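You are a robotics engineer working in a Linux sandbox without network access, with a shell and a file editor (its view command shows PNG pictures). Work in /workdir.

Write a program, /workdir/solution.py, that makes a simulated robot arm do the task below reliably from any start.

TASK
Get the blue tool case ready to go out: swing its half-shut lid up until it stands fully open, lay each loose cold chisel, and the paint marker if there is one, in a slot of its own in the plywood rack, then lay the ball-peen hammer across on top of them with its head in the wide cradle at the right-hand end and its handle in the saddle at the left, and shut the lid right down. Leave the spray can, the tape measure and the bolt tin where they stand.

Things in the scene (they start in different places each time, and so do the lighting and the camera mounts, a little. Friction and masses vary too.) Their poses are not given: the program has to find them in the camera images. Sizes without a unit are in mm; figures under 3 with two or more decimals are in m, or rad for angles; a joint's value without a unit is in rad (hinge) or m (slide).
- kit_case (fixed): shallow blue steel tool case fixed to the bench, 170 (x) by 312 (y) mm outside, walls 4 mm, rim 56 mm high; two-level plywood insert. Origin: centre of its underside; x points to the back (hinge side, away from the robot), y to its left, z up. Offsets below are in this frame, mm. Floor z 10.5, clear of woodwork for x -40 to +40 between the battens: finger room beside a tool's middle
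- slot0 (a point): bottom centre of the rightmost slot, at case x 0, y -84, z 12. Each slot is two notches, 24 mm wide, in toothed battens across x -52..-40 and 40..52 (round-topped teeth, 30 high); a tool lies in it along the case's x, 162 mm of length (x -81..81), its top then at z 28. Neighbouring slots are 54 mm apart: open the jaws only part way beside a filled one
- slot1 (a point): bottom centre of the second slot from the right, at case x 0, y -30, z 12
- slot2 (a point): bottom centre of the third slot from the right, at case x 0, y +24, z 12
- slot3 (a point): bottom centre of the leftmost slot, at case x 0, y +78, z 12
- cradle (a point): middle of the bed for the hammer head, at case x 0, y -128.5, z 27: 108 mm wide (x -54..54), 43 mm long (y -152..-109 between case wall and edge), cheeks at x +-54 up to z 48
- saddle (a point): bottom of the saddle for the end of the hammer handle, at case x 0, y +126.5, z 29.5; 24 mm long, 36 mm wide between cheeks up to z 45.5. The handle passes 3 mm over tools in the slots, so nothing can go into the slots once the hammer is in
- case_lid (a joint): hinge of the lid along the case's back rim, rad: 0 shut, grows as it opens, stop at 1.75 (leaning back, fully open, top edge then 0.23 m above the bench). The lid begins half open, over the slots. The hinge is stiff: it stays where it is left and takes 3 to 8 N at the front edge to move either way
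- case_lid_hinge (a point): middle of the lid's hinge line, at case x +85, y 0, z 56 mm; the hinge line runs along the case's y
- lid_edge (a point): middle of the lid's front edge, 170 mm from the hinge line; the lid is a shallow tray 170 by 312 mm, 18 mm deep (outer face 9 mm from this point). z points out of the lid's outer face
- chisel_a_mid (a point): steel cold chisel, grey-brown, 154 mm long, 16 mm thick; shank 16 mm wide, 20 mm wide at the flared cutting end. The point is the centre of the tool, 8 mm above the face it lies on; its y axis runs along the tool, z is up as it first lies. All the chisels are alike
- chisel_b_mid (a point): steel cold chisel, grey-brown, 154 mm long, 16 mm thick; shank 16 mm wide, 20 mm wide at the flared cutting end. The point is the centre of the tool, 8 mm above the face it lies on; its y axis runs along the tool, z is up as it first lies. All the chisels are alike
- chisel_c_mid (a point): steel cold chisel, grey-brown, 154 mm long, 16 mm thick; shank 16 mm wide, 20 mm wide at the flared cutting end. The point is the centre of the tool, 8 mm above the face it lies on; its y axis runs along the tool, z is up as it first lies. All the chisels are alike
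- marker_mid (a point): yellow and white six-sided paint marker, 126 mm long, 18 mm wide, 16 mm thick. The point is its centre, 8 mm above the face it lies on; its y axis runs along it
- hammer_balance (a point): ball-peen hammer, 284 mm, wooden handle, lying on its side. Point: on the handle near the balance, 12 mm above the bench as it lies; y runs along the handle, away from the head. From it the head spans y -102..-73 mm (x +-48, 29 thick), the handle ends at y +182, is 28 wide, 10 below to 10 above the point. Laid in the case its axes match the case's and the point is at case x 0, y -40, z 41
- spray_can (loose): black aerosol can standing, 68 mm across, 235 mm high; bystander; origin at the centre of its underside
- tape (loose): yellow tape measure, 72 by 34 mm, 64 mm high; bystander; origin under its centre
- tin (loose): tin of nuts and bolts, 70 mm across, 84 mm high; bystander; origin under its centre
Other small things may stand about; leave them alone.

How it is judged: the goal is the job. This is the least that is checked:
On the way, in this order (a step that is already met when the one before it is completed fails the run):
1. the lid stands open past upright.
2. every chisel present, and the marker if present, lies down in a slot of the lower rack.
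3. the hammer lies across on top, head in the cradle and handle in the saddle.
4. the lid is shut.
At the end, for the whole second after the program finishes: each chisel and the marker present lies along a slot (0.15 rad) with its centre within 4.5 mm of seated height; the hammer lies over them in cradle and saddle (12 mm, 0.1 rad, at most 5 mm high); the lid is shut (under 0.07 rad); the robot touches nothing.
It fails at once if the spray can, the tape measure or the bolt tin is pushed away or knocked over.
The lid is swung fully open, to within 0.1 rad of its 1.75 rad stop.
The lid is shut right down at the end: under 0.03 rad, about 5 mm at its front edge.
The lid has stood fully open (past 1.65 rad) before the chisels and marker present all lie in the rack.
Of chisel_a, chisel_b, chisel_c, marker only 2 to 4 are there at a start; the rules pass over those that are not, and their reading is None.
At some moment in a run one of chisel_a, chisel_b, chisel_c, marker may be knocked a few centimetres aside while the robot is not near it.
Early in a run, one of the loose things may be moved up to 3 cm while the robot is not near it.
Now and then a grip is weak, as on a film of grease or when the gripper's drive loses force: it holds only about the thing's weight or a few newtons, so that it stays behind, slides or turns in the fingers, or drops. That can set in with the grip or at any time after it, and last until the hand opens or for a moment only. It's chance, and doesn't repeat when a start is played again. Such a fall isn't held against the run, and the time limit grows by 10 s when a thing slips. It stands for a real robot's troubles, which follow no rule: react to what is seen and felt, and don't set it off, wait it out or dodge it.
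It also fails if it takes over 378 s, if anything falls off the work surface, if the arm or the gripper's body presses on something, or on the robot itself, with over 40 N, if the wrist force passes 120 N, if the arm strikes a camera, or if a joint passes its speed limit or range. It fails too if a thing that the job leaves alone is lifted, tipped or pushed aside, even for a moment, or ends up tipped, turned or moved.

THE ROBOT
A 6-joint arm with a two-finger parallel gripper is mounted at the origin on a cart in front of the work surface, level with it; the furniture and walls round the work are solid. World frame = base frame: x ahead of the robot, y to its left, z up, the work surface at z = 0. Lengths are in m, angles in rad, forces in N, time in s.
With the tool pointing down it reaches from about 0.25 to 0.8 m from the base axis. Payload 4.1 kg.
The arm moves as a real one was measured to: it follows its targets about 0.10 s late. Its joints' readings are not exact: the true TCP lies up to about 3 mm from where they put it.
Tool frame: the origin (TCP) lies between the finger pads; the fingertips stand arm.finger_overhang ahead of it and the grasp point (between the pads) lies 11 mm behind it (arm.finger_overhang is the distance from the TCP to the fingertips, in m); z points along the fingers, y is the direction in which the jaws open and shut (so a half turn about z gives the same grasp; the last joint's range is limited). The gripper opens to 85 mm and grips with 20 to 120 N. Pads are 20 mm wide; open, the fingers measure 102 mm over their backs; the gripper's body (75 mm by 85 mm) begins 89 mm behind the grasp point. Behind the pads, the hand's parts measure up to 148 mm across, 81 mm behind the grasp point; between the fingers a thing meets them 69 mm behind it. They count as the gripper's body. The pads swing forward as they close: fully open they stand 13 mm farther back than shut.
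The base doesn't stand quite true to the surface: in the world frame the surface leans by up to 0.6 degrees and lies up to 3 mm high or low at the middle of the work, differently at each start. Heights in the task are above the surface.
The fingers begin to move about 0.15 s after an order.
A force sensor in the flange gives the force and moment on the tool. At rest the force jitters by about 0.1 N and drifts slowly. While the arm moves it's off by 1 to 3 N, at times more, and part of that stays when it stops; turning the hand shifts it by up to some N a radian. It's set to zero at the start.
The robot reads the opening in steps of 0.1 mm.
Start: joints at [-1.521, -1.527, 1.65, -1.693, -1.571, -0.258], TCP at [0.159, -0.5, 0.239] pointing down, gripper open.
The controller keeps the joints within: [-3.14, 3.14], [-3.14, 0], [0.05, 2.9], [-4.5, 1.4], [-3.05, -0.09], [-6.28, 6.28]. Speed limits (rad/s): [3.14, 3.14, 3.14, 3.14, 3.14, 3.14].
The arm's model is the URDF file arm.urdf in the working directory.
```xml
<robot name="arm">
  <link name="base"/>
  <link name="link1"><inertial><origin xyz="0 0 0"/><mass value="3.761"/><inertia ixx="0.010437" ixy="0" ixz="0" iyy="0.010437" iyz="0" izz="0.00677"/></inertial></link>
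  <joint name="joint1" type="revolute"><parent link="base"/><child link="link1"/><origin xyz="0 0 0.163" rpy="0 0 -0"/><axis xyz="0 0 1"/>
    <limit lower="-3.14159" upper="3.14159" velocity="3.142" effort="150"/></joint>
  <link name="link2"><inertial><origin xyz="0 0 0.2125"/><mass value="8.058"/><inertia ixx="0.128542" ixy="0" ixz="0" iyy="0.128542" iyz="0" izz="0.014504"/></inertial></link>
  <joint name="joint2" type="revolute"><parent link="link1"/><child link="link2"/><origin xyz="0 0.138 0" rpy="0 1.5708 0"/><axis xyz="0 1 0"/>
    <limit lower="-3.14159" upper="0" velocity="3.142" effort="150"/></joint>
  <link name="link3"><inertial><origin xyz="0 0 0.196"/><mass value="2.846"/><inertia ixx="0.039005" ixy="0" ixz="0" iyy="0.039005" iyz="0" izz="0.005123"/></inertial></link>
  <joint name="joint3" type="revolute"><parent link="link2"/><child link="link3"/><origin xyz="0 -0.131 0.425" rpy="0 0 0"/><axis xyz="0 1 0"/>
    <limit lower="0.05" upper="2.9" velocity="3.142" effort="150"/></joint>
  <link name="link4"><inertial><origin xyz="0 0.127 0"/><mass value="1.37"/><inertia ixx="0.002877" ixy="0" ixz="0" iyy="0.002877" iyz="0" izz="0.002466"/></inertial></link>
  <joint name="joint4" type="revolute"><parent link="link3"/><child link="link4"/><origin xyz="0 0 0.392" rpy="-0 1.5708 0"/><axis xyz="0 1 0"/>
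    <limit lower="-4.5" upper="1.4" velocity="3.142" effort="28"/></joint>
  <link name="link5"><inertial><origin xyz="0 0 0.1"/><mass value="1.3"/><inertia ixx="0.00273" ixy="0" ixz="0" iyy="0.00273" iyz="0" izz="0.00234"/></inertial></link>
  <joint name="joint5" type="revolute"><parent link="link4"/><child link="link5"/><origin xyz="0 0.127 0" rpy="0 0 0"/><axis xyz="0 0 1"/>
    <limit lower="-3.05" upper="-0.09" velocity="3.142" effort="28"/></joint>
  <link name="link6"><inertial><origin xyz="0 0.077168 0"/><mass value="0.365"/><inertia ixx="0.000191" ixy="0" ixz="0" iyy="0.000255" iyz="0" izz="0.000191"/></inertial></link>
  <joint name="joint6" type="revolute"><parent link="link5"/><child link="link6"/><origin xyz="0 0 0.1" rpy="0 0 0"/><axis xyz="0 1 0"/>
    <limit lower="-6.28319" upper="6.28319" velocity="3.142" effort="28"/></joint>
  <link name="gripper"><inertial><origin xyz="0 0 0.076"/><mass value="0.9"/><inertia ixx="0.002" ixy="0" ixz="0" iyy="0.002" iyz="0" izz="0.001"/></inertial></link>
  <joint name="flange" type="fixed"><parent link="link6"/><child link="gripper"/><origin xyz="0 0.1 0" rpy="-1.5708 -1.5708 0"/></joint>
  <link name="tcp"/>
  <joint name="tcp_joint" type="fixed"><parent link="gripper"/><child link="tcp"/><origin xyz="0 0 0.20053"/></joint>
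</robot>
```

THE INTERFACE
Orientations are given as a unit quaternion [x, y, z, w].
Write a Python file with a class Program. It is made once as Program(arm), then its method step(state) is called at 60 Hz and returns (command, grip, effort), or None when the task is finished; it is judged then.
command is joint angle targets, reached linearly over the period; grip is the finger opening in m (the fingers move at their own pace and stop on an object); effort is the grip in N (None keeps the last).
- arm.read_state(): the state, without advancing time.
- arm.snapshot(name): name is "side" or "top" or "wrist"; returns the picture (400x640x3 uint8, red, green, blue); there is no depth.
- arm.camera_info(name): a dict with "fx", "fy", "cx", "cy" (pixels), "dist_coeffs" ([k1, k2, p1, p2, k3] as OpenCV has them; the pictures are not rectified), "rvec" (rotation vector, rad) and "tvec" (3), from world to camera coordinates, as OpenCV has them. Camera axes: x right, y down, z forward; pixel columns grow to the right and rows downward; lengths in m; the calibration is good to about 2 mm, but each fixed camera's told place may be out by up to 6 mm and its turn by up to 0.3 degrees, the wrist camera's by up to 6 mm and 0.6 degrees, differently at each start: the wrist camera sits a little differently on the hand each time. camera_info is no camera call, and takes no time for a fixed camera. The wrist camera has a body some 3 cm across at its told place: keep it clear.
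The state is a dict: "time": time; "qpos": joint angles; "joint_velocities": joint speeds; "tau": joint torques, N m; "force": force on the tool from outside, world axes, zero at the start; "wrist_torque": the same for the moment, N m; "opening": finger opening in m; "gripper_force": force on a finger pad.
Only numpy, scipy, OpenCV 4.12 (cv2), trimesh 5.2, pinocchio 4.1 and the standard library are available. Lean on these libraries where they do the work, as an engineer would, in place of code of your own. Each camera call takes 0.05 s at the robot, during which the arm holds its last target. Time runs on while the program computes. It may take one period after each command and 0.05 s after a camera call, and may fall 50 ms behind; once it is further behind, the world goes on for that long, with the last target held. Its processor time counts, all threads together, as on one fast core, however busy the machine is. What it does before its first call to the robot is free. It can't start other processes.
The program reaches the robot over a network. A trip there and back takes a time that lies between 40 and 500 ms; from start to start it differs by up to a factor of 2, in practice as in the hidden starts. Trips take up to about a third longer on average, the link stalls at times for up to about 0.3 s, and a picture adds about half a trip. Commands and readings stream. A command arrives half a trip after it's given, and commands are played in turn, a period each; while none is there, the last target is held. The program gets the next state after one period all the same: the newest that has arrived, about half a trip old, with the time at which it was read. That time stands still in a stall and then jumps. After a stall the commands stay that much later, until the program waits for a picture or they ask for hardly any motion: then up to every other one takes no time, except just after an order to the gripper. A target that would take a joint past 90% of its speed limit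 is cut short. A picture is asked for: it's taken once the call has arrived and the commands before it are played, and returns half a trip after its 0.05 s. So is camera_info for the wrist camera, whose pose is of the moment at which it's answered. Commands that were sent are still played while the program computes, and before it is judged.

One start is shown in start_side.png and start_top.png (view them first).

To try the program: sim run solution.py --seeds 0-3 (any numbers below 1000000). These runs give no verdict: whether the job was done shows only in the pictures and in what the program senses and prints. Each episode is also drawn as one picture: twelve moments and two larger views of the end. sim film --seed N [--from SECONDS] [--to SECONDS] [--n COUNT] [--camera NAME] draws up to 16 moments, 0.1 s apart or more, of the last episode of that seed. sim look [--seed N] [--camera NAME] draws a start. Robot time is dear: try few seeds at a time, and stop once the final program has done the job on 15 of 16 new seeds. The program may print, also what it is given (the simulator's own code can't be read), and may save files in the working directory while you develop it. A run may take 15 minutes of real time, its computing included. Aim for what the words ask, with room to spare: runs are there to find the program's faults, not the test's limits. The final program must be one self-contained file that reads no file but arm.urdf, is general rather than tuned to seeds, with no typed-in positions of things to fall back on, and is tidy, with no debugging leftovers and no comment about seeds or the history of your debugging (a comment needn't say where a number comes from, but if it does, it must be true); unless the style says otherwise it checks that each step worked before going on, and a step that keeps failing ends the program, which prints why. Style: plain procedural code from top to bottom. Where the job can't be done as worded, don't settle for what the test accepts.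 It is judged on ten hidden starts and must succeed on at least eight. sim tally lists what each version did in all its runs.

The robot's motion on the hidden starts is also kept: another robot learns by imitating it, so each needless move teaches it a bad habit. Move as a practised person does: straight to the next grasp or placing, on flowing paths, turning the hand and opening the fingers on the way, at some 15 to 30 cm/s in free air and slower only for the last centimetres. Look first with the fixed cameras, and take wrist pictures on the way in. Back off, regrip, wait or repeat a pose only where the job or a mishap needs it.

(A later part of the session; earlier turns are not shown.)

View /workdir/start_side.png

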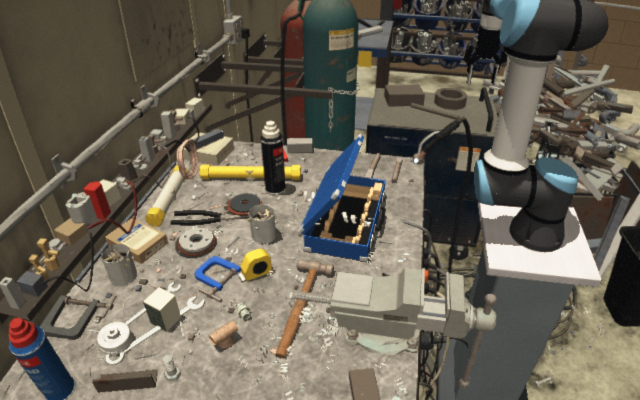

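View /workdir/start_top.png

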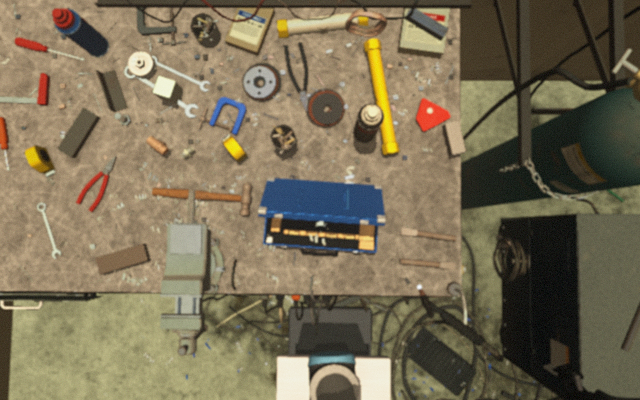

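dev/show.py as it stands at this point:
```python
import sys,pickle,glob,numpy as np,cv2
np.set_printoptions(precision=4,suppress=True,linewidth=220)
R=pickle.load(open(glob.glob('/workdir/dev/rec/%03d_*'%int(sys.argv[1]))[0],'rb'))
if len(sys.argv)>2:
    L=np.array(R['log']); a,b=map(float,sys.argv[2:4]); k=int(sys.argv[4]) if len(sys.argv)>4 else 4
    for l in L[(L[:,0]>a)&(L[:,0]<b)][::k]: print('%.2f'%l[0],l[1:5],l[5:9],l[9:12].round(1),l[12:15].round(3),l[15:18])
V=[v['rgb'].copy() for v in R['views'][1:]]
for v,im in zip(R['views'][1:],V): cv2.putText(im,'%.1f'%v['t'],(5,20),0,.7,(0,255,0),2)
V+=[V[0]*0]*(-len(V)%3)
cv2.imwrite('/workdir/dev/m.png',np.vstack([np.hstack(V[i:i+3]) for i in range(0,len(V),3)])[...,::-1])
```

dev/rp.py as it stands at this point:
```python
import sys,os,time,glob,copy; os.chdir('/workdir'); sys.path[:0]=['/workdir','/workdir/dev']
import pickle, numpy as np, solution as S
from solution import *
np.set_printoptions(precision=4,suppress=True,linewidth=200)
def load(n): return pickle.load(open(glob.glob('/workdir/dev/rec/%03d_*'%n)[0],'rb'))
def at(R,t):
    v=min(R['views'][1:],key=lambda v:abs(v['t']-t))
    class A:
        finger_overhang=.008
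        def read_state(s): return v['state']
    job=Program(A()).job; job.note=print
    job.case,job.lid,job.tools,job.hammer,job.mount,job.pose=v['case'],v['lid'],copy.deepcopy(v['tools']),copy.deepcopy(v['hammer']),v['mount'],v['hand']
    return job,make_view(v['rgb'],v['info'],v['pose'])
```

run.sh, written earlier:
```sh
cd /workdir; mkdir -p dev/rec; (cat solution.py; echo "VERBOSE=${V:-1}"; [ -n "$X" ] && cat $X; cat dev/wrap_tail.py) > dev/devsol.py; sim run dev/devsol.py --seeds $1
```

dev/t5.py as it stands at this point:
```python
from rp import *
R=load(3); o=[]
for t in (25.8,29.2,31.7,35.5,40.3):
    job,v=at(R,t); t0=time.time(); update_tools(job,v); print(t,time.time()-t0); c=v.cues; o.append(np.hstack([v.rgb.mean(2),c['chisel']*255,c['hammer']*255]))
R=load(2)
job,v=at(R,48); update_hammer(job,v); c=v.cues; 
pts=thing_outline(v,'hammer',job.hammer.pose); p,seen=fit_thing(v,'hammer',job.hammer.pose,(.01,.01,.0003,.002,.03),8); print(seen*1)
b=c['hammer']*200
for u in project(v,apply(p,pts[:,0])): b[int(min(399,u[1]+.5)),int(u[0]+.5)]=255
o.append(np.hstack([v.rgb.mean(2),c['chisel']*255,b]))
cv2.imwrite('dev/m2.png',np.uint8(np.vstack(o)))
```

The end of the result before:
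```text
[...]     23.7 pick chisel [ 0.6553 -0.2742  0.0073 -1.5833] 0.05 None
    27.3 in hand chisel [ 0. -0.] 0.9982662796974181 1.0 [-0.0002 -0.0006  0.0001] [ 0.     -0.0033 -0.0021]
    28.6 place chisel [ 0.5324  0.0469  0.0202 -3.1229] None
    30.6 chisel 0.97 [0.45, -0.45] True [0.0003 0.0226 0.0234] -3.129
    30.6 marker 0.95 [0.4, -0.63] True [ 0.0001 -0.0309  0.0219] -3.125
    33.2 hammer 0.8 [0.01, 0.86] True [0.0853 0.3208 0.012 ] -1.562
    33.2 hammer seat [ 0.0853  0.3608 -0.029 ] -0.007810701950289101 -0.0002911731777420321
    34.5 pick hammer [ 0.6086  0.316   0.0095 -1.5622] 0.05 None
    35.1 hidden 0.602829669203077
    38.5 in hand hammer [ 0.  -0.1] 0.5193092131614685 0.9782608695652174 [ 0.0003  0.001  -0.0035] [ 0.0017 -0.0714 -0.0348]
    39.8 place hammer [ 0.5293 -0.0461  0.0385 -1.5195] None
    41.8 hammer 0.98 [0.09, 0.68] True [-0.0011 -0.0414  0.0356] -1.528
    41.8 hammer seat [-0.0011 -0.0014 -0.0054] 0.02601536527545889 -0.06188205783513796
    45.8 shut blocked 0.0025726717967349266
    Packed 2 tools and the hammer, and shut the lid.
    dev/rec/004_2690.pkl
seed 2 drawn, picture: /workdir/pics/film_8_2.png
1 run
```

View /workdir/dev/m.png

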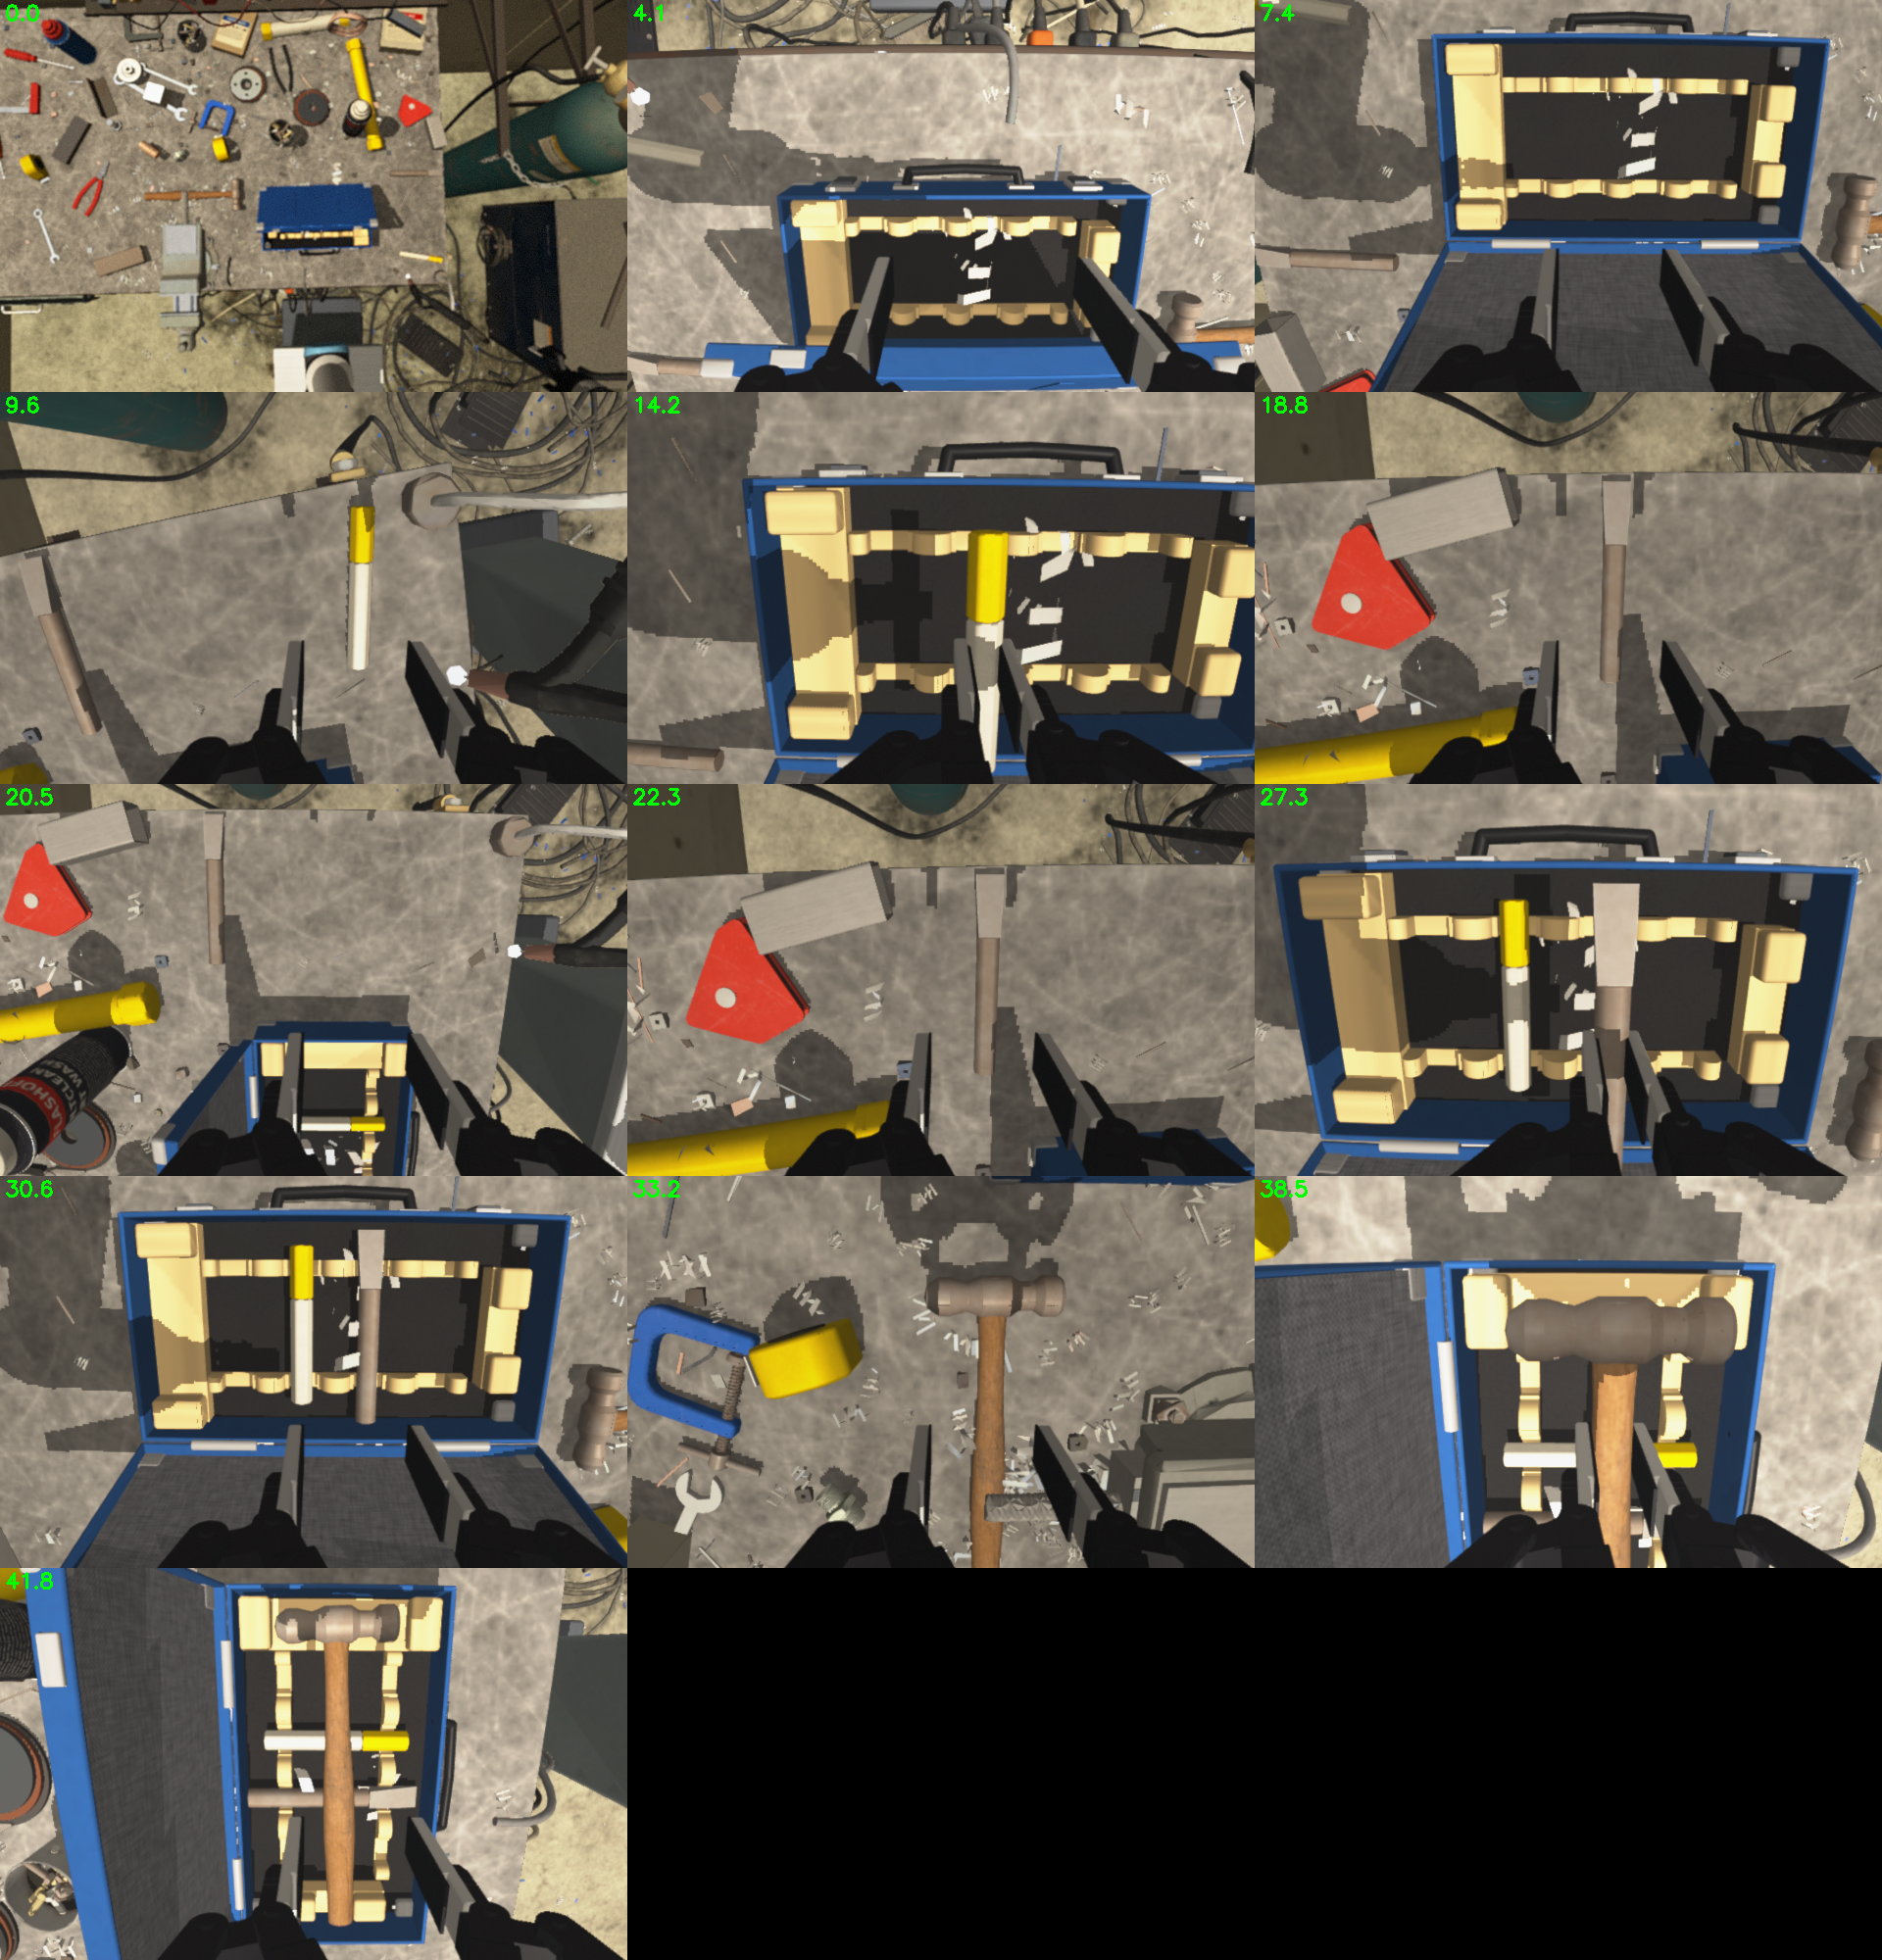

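```bash
cd /workdir/dev; python3 show.py 4 35 36.8 6; python3 show.py 4 39.2 40.3 5; python3 show.py 4 42.6 47 5; cat > t5.py <<'E'
from rp import *
R=load(4); o=[]
def draw(v,kind,pose,box,k=3):
    x0,y0=box; pts=project(v,apply(pose,thing_outline(v,kind,pose)[:,0]))
    b=np.hstack([cv2.resize(np.uint8(i)[y0:y0+320,x0:x0+300],None,fx=k,fy=k,interpolation=cv2.INTER_CUBIC) for i in (v.rgb,(v.cues[kind]*200)[...,None].repeat(3,2))])
    for u in pts:
        for dx in (0,300*k): cv2.circle(b,tuple(np.int32((u-box+.5)*k+[dx,0])),1,(255,0,0),-1)
    o.append(b)
job,v=at(R,18.8); ch=[t for t in job.tools if t.kind=='chisel'][0]; colour_cues(job,v)
p,seen=fit_thing(v,'chisel',ch.pose,(.01,.01,.0003,.002,.03),8); print(seen*1); draw(v,'chisel',p,(220,60))
job,v=at(R,38.5); colour_cues(job,v)
held=frame((-.03,0,.002),(np.pi,0,0)); draw(v,'hammer',hand_frame(job.pose)@held,(220,80))
cv2.imwrite('dev/m2.png',np.vstack(o)[...,::-1])
E
python3 t5.py
```

View /workdir/dev/m2.png

View /workdir/pics/film_8_2.png

```text
35.01 [ 0.6086  0.316   0.0095 -1.5622] [ 0.6086  0.316   0.0095 -1.5622] [-0.7 -1.3  8.9] [-0.28   0.093  0.063] [ 0.     0.023 16.781]
35.10 [ 0.6086  0.316   0.0095 -1.5622] [ 0.609   0.3161  0.0101 -1.5622] [-0.6 -0.8  4.9] [-0.067  0.133  0.043] [ 0.      0.019  71.1452]
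35.20 [ 0.6086  0.316   0.0097 -1.5622] [ 0.609   0.3161  0.0101 -1.5622] [-0.8 -0.9  4.8] [-0.064  0.122  0.042] [ 0.      0.019  71.1434]
35.29 [ 0.6087  0.316   0.0109 -1.5641] [ 0.609   0.3161  0.0101 -1.5622] [-0.9 -0.8  4.8] [-0.057  0.127  0.046] [ 0.      0.019  71.1427]
35.40 [ 0.6099  0.3159  0.0134 -1.5835] [ 0.609   0.3161  0.0101 -1.5622] [-0.1 -0.7  3.7] [ 0.005 -0.033  0.037] [ 0.      0.019  71.0311]
35.51 [ 0.6129  0.3157  0.0156 -1.6361] [ 0.6087  0.316   0.0103 -1.5631] [-0.3 -0.4 -4.8] [ 0.05  -0.089  0.005] [ 0.      0.019  70.2569]
35.60 [ 0.617   0.3153  0.0176 -1.7087] [ 0.6087  0.3158  0.0114 -1.5722] [-0.5 -1.  -6. ] [-0.042  0.066  0.052] [ 0.      0.019  70.1575]
35.69 [ 0.6203  0.3148  0.0229 -1.7659] [ 0.6104  0.3157  0.0135 -1.6027] [-0.4 -0.4 -6.7] [-0.147  0.042  0.031] [ 0.      0.019  70.1304]
35.80 [ 0.6216  0.3146  0.0345 -1.7898] [ 0.6141  0.3154  0.0156 -1.6653] [-0.3 -0.5 -5.8] [-0.121 -0.     0.02 ] [ 0.      0.019  70.1232]
35.89 [ 0.6218  0.3146  0.0499 -1.7928] [ 0.6173  0.3149  0.0181 -1.7242] [-0.1 -0.8 -7. ] [-0.149 -0.074  0.004] [ 0.      0.019  70.1017]
36.00 [ 0.6216  0.3146  0.0665 -1.7903] [ 0.62    0.3145  0.0259 -1.7726] [ 0.1 -0.4 -6.6] [-0.177 -0.077 -0.01 ] [ 0.      0.019  70.0849]
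36.09 [ 0.6207  0.3147  0.0859 -1.7735] [ 0.621   0.3144  0.0377 -1.7883] [-1.1 -0.1 -7.4] [-0.161 -0.054  0.005] [ 0.      0.019  70.1147]
36.20 [ 0.6183  0.3149  0.1092 -1.7371] [ 0.6213  0.3144  0.0546 -1.7915] [ 0.1 -0.6 -6.7] [-0.149 -0.04   0.014] [ 0.      0.019  70.1205]
36.29 [ 0.6115  0.3125  0.1298 -1.6984] [ 0.621   0.3145  0.0705 -1.7854] [-0.7 -0.4 -7.4] [-0.156 -0.067 -0.009] [ 0.      0.019  70.0972]
36.40 [ 0.5963  0.3041  0.1397 -1.6763] [ 0.6195  0.3147  0.093  -1.76  ] [-0.1 -1.1 -7.8] [-0.133 -0.088  0.002] [ 0.      0.019  70.1072]
36.50 [ 0.5747  0.2911  0.1414 -1.6678] [ 0.616   0.314   0.1158 -1.7229] [ 0.5 -0.1 -5.9] [ 0.    -0.23   0.006] [ 0.      0.019  70.1574]
36.60 [ 0.554   0.2758  0.1407 -1.6618] [ 0.6064  0.3095  0.1327 -1.6913] [ 1.8  0.4 -4.5] [ 0.091 -0.327  0.003] [ 0.      0.019  70.1856]
36.69 [ 0.5415  0.2559  0.1385 -1.6547] [ 0.5905  0.3005  0.1393 -1.6753] [ 0.1  0.4 -4.5] [-0.025 -0.174  0.006] [ 0.      0.019  70.1572]
39.22 [ 0.5293 -0.0461  0.0495 -1.5195] [ 0.529  -0.046   0.0661 -1.5225] [-0.2 -0.5 -6.9] [-0.174 -0.124  0.013] [ 0.      0.019  70.0938]
39.30 [ 0.5293 -0.0461  0.0458 -1.5195] [ 0.5289 -0.046   0.0594 -1.5202] [-0.4 -0.9 -6.7] [-0.163 -0.046  0.017] [ 0.      0.019  70.1269]
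39.38 [ 0.5293 -0.0461  0.0423 -1.5195] [ 0.5289 -0.046   0.0543 -1.5197] [ 0.1 -0.9 -5.4] [-0.155 -0.026  0.018] [ 0.      0.019  70.1097]
39.47 [ 0.5293 -0.0461  0.0399 -1.5195] [ 0.5289 -0.046   0.0502 -1.5195] [-0.1 -0.5 -6.4] [-0.161 -0.044  0.007] [ 0.      0.019  70.1343]
39.56 [ 0.5293 -0.0461  0.0387 -1.5195] [ 0.529  -0.046   0.0461 -1.5196] [-0.  -0.4 -6.2] [-0.13  -0.14  -0.053] [ 0.      0.019  70.1335]
39.63 [ 0.5293 -0.0461  0.0385 -1.5195] [ 0.529  -0.046   0.0429 -1.5196] [ 0.4 -0.5 -6.2] [-0.157 -0.132 -0.062] [ 0.      0.019  70.1048]
39.73 [ 0.5293 -0.0461  0.0385 -1.5195] [ 0.5289 -0.046   0.04   -1.5196] [ 0.5 -0.5 -6.4] [-0.133 -0.154 -0.065] [ 0.      0.019  70.1055]
39.81 [ 0.5293 -0.0461  0.0385 -1.5195] [ 0.5289 -0.046   0.0386 -1.5196] [-0.2 -0.2 -5.6] [-0.139 -0.144 -0.078] [ 0.04    0.019  70.1393]
39.88 [ 0.5293 -0.0461  0.0385 -1.5195] [ 0.529  -0.046   0.0382 -1.5196] [ 0.1 -0.  -5.9] [-0.121 -0.124 -0.05 ] [ 0.04    0.019  70.1485]
39.97 [ 0.5293 -0.0461  0.0385 -1.5195] [ 0.529  -0.046   0.0381 -1.5196] [-0.5 -0.3 -5.9] [-0.098 -0.107 -0.056] [ 0.04    0.019  70.1497]
40.05 [ 0.5293 -0.0461  0.0385 -1.5195] [ 0.529  -0.046   0.0381 -1.5196] [-0.5 -0.3 -5.6] [-0.097 -0.114 -0.047] [ 0.04    0.019  70.1482]
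40.14 [ 0.5293 -0.0461  0.0385 -1.5195] [ 0.529  -0.046   0.0381 -1.5196] [-0.2 -0.3 -5.4] [-0.063 -0.101 -0.055] [ 0.04    0.0216 35.471 ]
40.21 [ 0.5293 -0.0461  0.0385 -1.5195] [ 0.5292 -0.0461  0.0383 -1.5195] [-0.5 -0.7 -0.1] [-0.005 -0.015  0.007] [0.04   0.0311 0.    ]
42.62 [ 0.64    0.0252  0.2577 -1.5544] [ 0.5763  0.0208  0.2474 -1.5543] [-1.2 -1.4 -0.2] [0.056 0.06  0.021] [0. 0. 0.]
42.71 [ 0.6609  0.0253  0.2567 -1.5544] [ 0.597   0.0237  0.2553 -1.5542] [-1.7 -0.6  0.7] [0.055 0.047 0.009] [0. 0. 0.]
42.77 [ 0.676   0.0255  0.2524 -1.5544] [ 0.6138  0.0246  0.2575 -1.5542] [-1.4  0.1 -0.1] [0.023 0.009 0.015] [0. 0. 0.]
42.87 [ 0.6829  0.0255  0.2431 -1.5544] [ 0.6379  0.0251  0.258  -1.5543] [ 0.3 -1.   0.2] [ 0.014 -0.047  0.008] [0. 0. 0.]
42.95 [ 0.6843  0.0255  0.2306 -1.5544] [ 0.6584  0.0252  0.2567 -1.5544] [ 1.3 -1.2  0.9] [ 0.011 -0.141  0.013] [0. 0. 0.]
43.03 [ 0.6842  0.0255  0.2175 -1.5544] [ 0.6737  0.0253  0.2522 -1.5545] [ 1.1 -1.1  1.2] [ 0.004 -0.209  0.011] [0. 0. 0.]
43.10 [ 0.6823  0.0255  0.2069 -1.5544] [ 0.6804  0.0254  0.2454 -1.5545] [ 0.3 -0.6  1.4] [ 0.013 -0.169  0.004] [0. 0. 0.]
43.20 [ 0.6763  0.0254  0.2022 -1.5544] [ 0.6839  0.0255  0.2314 -1.5545] [-0.  -0.5  0.8] [ 0.005 -0.066  0.007] [0. 0. 0.]
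43.28 [ 0.666   0.0252  0.2031 -1.5544] [ 0.684   0.0255  0.2188 -1.5544] [-0.1 -0.9  0.3] [ 0.012 -0.059  0.015] [0. 0. 0.]
43.36 [ 0.6534  0.025   0.2063 -1.5544] [ 0.6823  0.0254  0.2093 -1.5545] [ 0.6 -0.4 -0.9] [ 0.014 -0.094  0.008] [0. 0. 0.]
43.45 [ 0.6404  0.0247  0.2086 -1.5544] [ 0.6768  0.0254  0.2031 -1.5545] [ 0.6  0.6 -0.7] [ 0.004 -0.117 -0.001] [0. 0. 0.]
43.54 [ 0.6271  0.0245  0.2097 -1.5544] [ 0.6664  0.0252  0.2031 -1.5545] [ 0.5 -0.3  0. ] [ 0.001 -0.079  0.01 ] [0. 0. 0.]
43.60 [ 0.6139  0.0243  0.2096 -1.5544] [ 0.6584  0.025   0.205  -1.5545] [ 3.3 -0.2 -2.8] [ 0.141 -1.142 -0.012] [ 0.     -0.      2.1677]
43.70 [ 0.6006  0.0241  0.2083 -1.5544] [ 0.6431  0.0249  0.2079 -1.5544] [ 3.   0.4 -1.9] [ 0.257 -0.99  -0.006] [ 0.     -0.      1.6376]
43.78 [ 0.5876  0.0239  0.2058 -1.5544] [ 0.63    0.0247  0.2093 -1.5543] [ 4.7  1.  -1.6] [ 0.416 -1.255 -0.011] [ 0.    -0.     1.907]
43.80 [ 0.5748  0.0237  0.2022 -1.5544] [ 0.6274  0.0247  0.2095 -1.5543] [ 4.6  1.7 -1.5] [ 0.459 -1.247 -0.001] [ 0.     -0.      1.9194]
43.80 [ 0.5624  0.0235  0.1975 -1.5544] [ 0.6274  0.0247  0.2095 -1.5543] [ 4.6  1.7 -1.5] [ 0.459 -1.247 -0.001] [ 0.     -0.      1.9194]
44.02 [ 0.5505  0.0233  0.1917 -1.5544] [ 0.5975  0.0244  0.2081 -1.5542] [ 2.5  0.9 -0.5] [ 0.629 -0.847  0.002] [ 0.     -0.      1.4792]
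44.12 [ 0.5391  0.0232  0.1848 -1.5544] [ 0.5953  0.0243  0.2077 -1.5543] [5.3 2.1 2.4] [ 0.977 -1.237 -0.027] [ 0.     -0.      1.8659]
44.20 [ 0.5284  0.0231  0.1769 -1.5544] [ 0.5871  0.0241  0.2058 -1.5542] [3.4 1.3 4. ] [ 0.697 -0.886 -0.016] [ 0.     -0.      1.9175]
44.28 [ 0.5184  0.0229  0.1681 -1.5544] [ 0.5751  0.0239  0.2024 -1.5543] [2.3 1.9 4.5] [ 0.604 -0.65  -0.015] [ 0.     -0.      1.8061]
44.35 [ 0.5093  0.0228  0.1585 -1.5544] [ 0.5653  0.0237  0.1988 -1.5543] [2.  1.7 4. ] [ 0.573 -0.523 -0.008] [ 0.     -0.      1.7192]
44.45 [ 0.5011  0.0227  0.1481 -1.5544] [ 0.5509  0.0235  0.1919 -1.5543] [0.9 1.4 4.4] [ 0.522 -0.343 -0.01 ] [ 0.     -0.      1.5975]
44.53 [ 0.4938  0.0227  0.137  -1.5544] [ 0.5396  0.0233  0.185  -1.5543] [0.2 0.9 4. ] [ 0.484 -0.222 -0.001] [ 0.     -0.      1.4995]
44.62 [ 0.4875  0.0226  0.1253 -1.5544] [ 0.5278  0.0231  0.1763 -1.5543] [-0.5  0.9  3.4] [ 0.445 -0.11  -0.007] [ 0.     -0.      1.3951]
44.67 [ 0.4824  0.0226  0.1132 -1.5544] [ 0.5227  0.0231  0.1719 -1.5543] [0.  1.3 2.9] [ 0.435 -0.056 -0.01 ] [ 0.    -0.     1.355]
44.78 [ 0.4785  0.0226  0.1019 -1.5544] [ 0.5097  0.0229  0.1586 -1.5543] [0.1 1.  3.6] [ 0.431  0.056 -0.007] [ 0.     -0.      1.2277]
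44.86 [ 0.4762  0.0226  0.0935 -1.5544] [ 0.5022  0.0229  0.1493 -1.5543] [-0.9  1.   3.2] [ 0.453  0.079 -0.008] [ 0.     -0.      1.1469]
44.95 [ 0.475   0.0226  0.088  -1.5544] [ 0.4942  0.0228  0.137  -1.5543] [-0.8  0.5  2.8] [ 0.5    0.09  -0.011] [ 0.     -0.      1.0583]
45.03 [ 0.4744  0.0226  0.0844 -1.5544] [ 0.4879  0.0228  0.1253 -1.5543] [-0.9  0.8  2. ] [ 0.51   0.04  -0.012] [ 0.     -0.      0.9673]
45.09 [ 0.4739  0.0226  0.0818 -1.5544] [ 0.4842  0.0228  0.1169 -1.5543] [0.3 1.  1.8] [ 0.502 -0.114 -0.011] [ 0.     -0.      0.8757]
45.18 [ 0.4737  0.0226  0.0805 -1.5544] [ 0.4797  0.0227  0.1044 -1.5544] [ 0.8 -0.6  1. ] [ 0.198 -0.362  0.004] [ 0.     -0.      0.7103]
45.27 [ 0.4737  0.0226  0.0802 -1.5544] [ 0.4767  0.0226  0.0948 -1.5544] [ 0.1 -0.7  0.7] [ 0.074 -0.323  0.01 ] [ 0.     -0.      0.6193]
45.36 [ 0.4737  0.0226  0.0802 -1.5544] [ 0.4754  0.0226  0.0889 -1.5545] [0.6 0.4 1.1] [ 0.079 -0.294 -0.002] [ 0.     -0.      0.5862]
45.46 [ 0.4737  0.0226  0.08   -1.5544] [ 0.4745  0.0226  0.0844 -1.5544] [0.8 0.1 1.2] [ 0.079 -0.283 -0.001] [ 0.     -0.      0.5638]
45.49 [ 0.4736  0.0226  0.0795 -1.5544] [ 0.4743  0.0226  0.0832 -1.5544] [ 0.5 -0.4  0.6] [ 0.073 -0.282  0.001] [ 0.     -0.      0.5537]
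45.62 [ 0.4736  0.0226  0.0792 -1.5544] [ 0.474   0.0226  0.081  -1.5544] [-2.8  0.  13. ] [0.358 0.913 0.021] [0.     0.     6.4758]
45.70 [ 0.4739  0.0226  0.0808 -1.5545] [ 0.4741  0.0226  0.0809 -1.5543] [-4.7  0.7 15.5] [0.473 1.506 0.025] [0.     0.     7.7042]
45.78 [ 0.4739  0.0226  0.081  -1.5545] [ 0.4741  0.0226  0.0809 -1.5543] [-7.7  0.7 22.2] [0.63  2.387 0.022] [ 0.      0.     10.8677]
45.87 [ 0.4739  0.0226  0.0813 -1.5545] [ 0.4742  0.0225  0.0808 -1.5543] [-12.1   1.7  31.4] [0.881 3.752 0.016] [ 0.      0.     15.6637]
45.96 [ 0.4739  0.0226  0.0839 -1.5545] [ 0.4741  0.0226  0.081  -1.5542] [-4.8  0.5 10.6] [0.349 1.512 0.028] [0.     0.     5.1833]
46.03 [ 0.4739  0.0226  0.091  -1.5545] [ 0.474   0.0226  0.0811 -1.5543] [-0.5 -0.4  1.7] [0.149 0.175 0.019] [ 0.     -0.      0.7248]
46.12 [ 0.4739  0.0226  0.1025 -1.5545] [ 0.4739  0.0226  0.0815 -1.5544] [-0.1 -0.7 -0.3] [ 0.009 -0.02   0.007] [0. 0. 0.]
46.20 [ 0.4739  0.0226  0.1157 -1.5545] [ 0.4738  0.0226  0.0841 -1.5544] [ 0.4 -0.5 -1. ] [ 0.013 -0.014  0.005] [0. 0. 0.]
46.28 [ 0.4739  0.0226  0.1289 -1.5545] [ 0.4737  0.0226  0.0908 -1.5545] [-0.5 -0.8 -1.3] [-0.003 -0.025  0.002] [0. 0. 0.]
46.37 [ 0.4739  0.0226  0.1404 -1.5545] [ 0.4738  0.0226  0.1007 -1.5545] [-0.4 -0.8 -1.3] [ 0.008 -0.008  0.004] [0. 0. 0.]
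46.45 [ 0.4739  0.0226  0.1479 -1.5545] [ 0.4739  0.0226  0.1131 -1.5545] [-0.1 -1.5 -0.2] [ 0.006 -0.01   0.014] [0. 0. 0.]
46.53 [ 0.4739  0.0226  0.1506 -1.5545] [ 0.474   0.0225  0.1262 -1.5544] [-0.5 -0.9 -1. ] [ 0.008 -0.024  0.009] [0. 0. 0.]
46.61 [ 0.4739  0.0226  0.151  -1.5545] [ 0.4741  0.0225  0.1369 -1.5544] [-0.6 -1.   0. ] [ 0.013 -0.032  0.006] [0. 0. 0.]
46.68 [ 0.4739  0.0226  0.151  -1.5545] [ 0.4742  0.0225  0.1448 -1.5544] [-0.4 -0.5  0.7] [ 0.014 -0.014  0.015] [0. 0. 0.]
46.77 [ 0.4739  0.0226  0.151  -1.5545] [ 0.4742  0.0225  0.1494 -1.5544] [-0.6 -0.5  0.3] [ 0.011 -0.014  0.007] [0. 0. 0.]
46.88 [ 0.4739  0.0226  0.151  -1.5545] [ 0.474   0.0226  0.1509 -1.5545] [ 0.  -0.7 -0.2] [ 0.01  -0.017  0.005] [0. 0. 0.]
[1 0 0 0 0 0 0 0 1 1 1 1 1 1 1 1 1 1 1 1 1 1 1 1 1 1 1 1 1 1 1 1 1 1 1 1 1 1 1 1 1 1 1 1 1 1 1 1 1 1 1 1 1 1 1 1 1 1 1 1 1 1 1 1 1 1 1 1 1 1]
```

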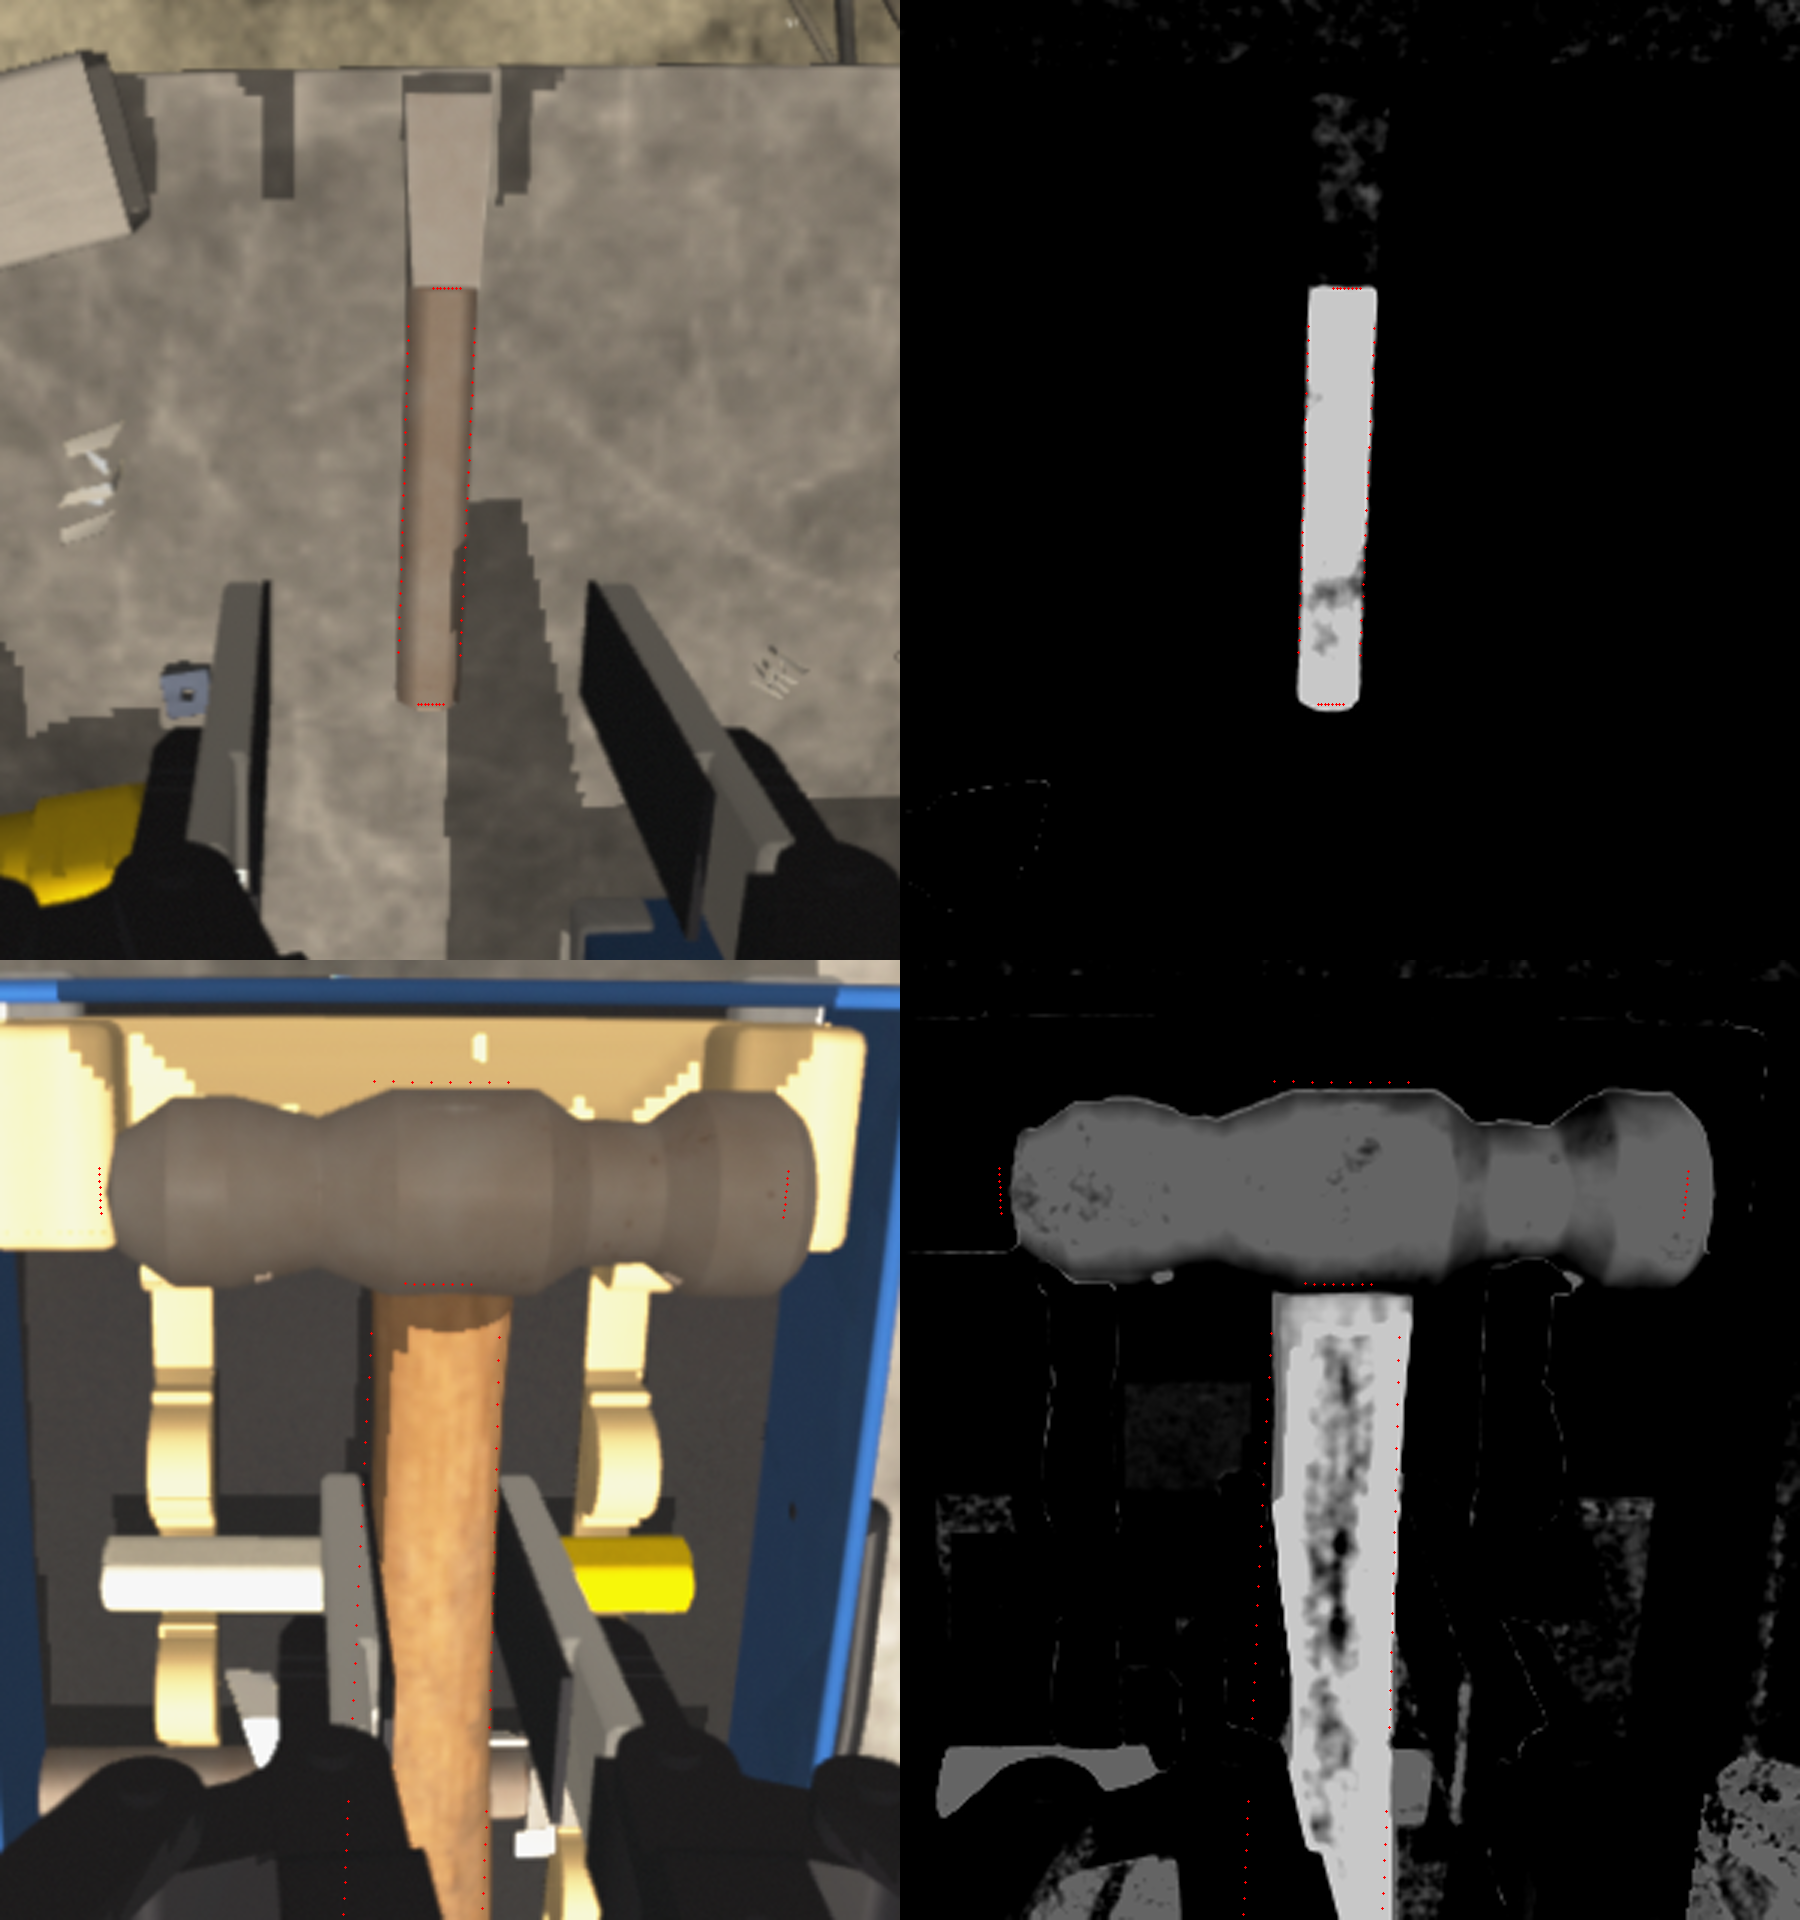

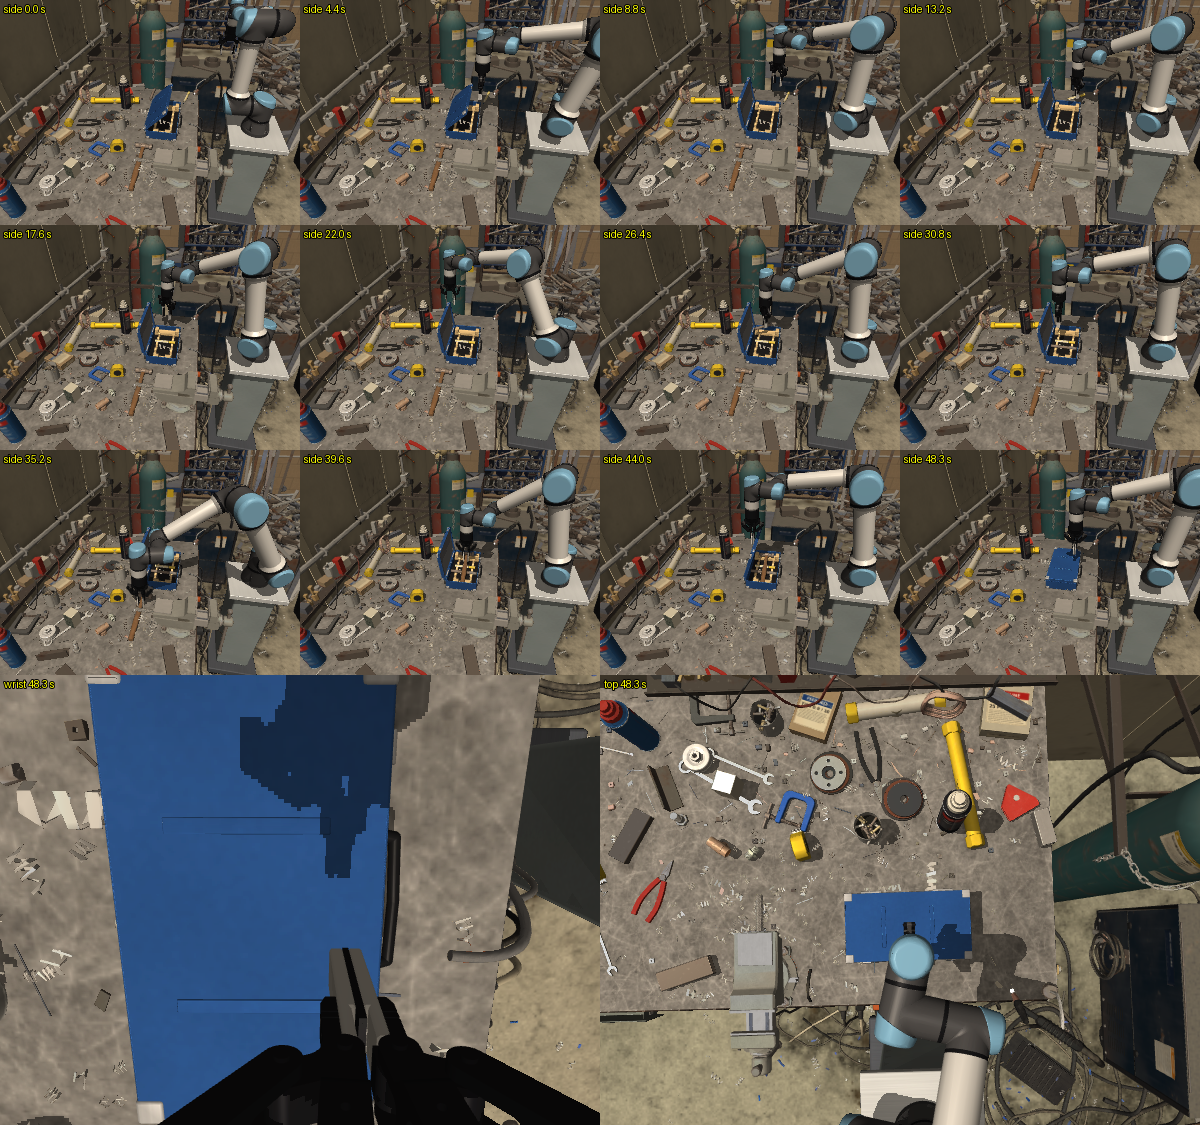

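```bash
cd /workdir/dev; cat > touch.py <<'E'
def pack_case(job):
    survey(job)
    yield from open_lid(job)
    job.opening=0.0
    for name,x,y,z,turn in (('floor',0,0,FLOOR,-np.pi),('bench R',-0.06,-0.21,0,-np.pi/2),('bench R2',0.0,-0.205,0,-np.pi/2),('bench L',0.0,0.22,0,-np.pi/2)):
        if name=='bench R2': continue
        p=case_pose(job,x,y,z+0.008,turn)
        yield from move(job,(raised(job.pose,.11),FAST),(raised(p,.11),FAST),(above(p,.02),BRISK),(above(p,.006),SLOW),watch=.3)
        r=yield from move(job,(above(p,-.006),0.004),limit=4,easing=.1)
        print(name,r,'%.1f mm'%((job.pose[2]-p[2])*1000))
    yield from move(job,(raised(job.pose,.11),FAST))
E
V=0 X=dev/touch.py bash run.sh 0-3
```

```text
seed 0: ran (21.92 s, 0.16 s of it while the program computed)
  peaks (forces smoothed over 0.04 s; joint_speed as a share of its limit): {'wrist_N': 25.72, 'joint_speed': 0.56}
  printed:
    floor blocked 2.4 mm
    bench R blocked 2.2 mm
    bench L blocked 2.8 mm
    dev/rec/007_2780.pkl
seed 1: ran (22.31 s, 0.22 s of it while the program computed)
  peaks (forces smoothed over 0.04 s; joint_speed as a share of its limit): {'wrist_N': 30.81, 'joint_speed': 0.56}
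  printed:
    floor blocked 2.4 mm
    bench R blocked 2.3 mm
    bench L blocked 2.9 mm
    dev/rec/006_2782.pkl
seed 2: ran (22.52 s, 0.16 s of it while the program computed)
  peaks (forces smoothed over 0.04 s; joint_speed as a share of its limit): {'wrist_N': 30.05, 'joint_speed': 0.55}
  printed:
    floor blocked 2.7 mm
    bench R blocked 2.5 mm
    bench L blocked 3.1 mm
    dev/rec/005_2784.pkl
seed 3: ran (24.98 s, 0.17 s of it while the program computed)
  peaks (forces smoothed over 0.04 s; joint_speed as a share of its limit): {'wrist_N': 54.93, 'joint_speed': 0.54}
  printed:
    floor blocked 2.5 mm
    bench R blocked 2.0 mm
    bench L blocked 3.1 mm
    dev/rec/008_2787.pkl
seed 0 drawn, picture: /workdir/pics/film_12_0.png
seed 1 drawn, picture: /workdir/pics/film_12_1.png
seed 2 drawn, picture: /workdir/pics/film_12_2.png
seed 3 drawn, picture: /workdir/pics/film_12_3.png
4 run
```

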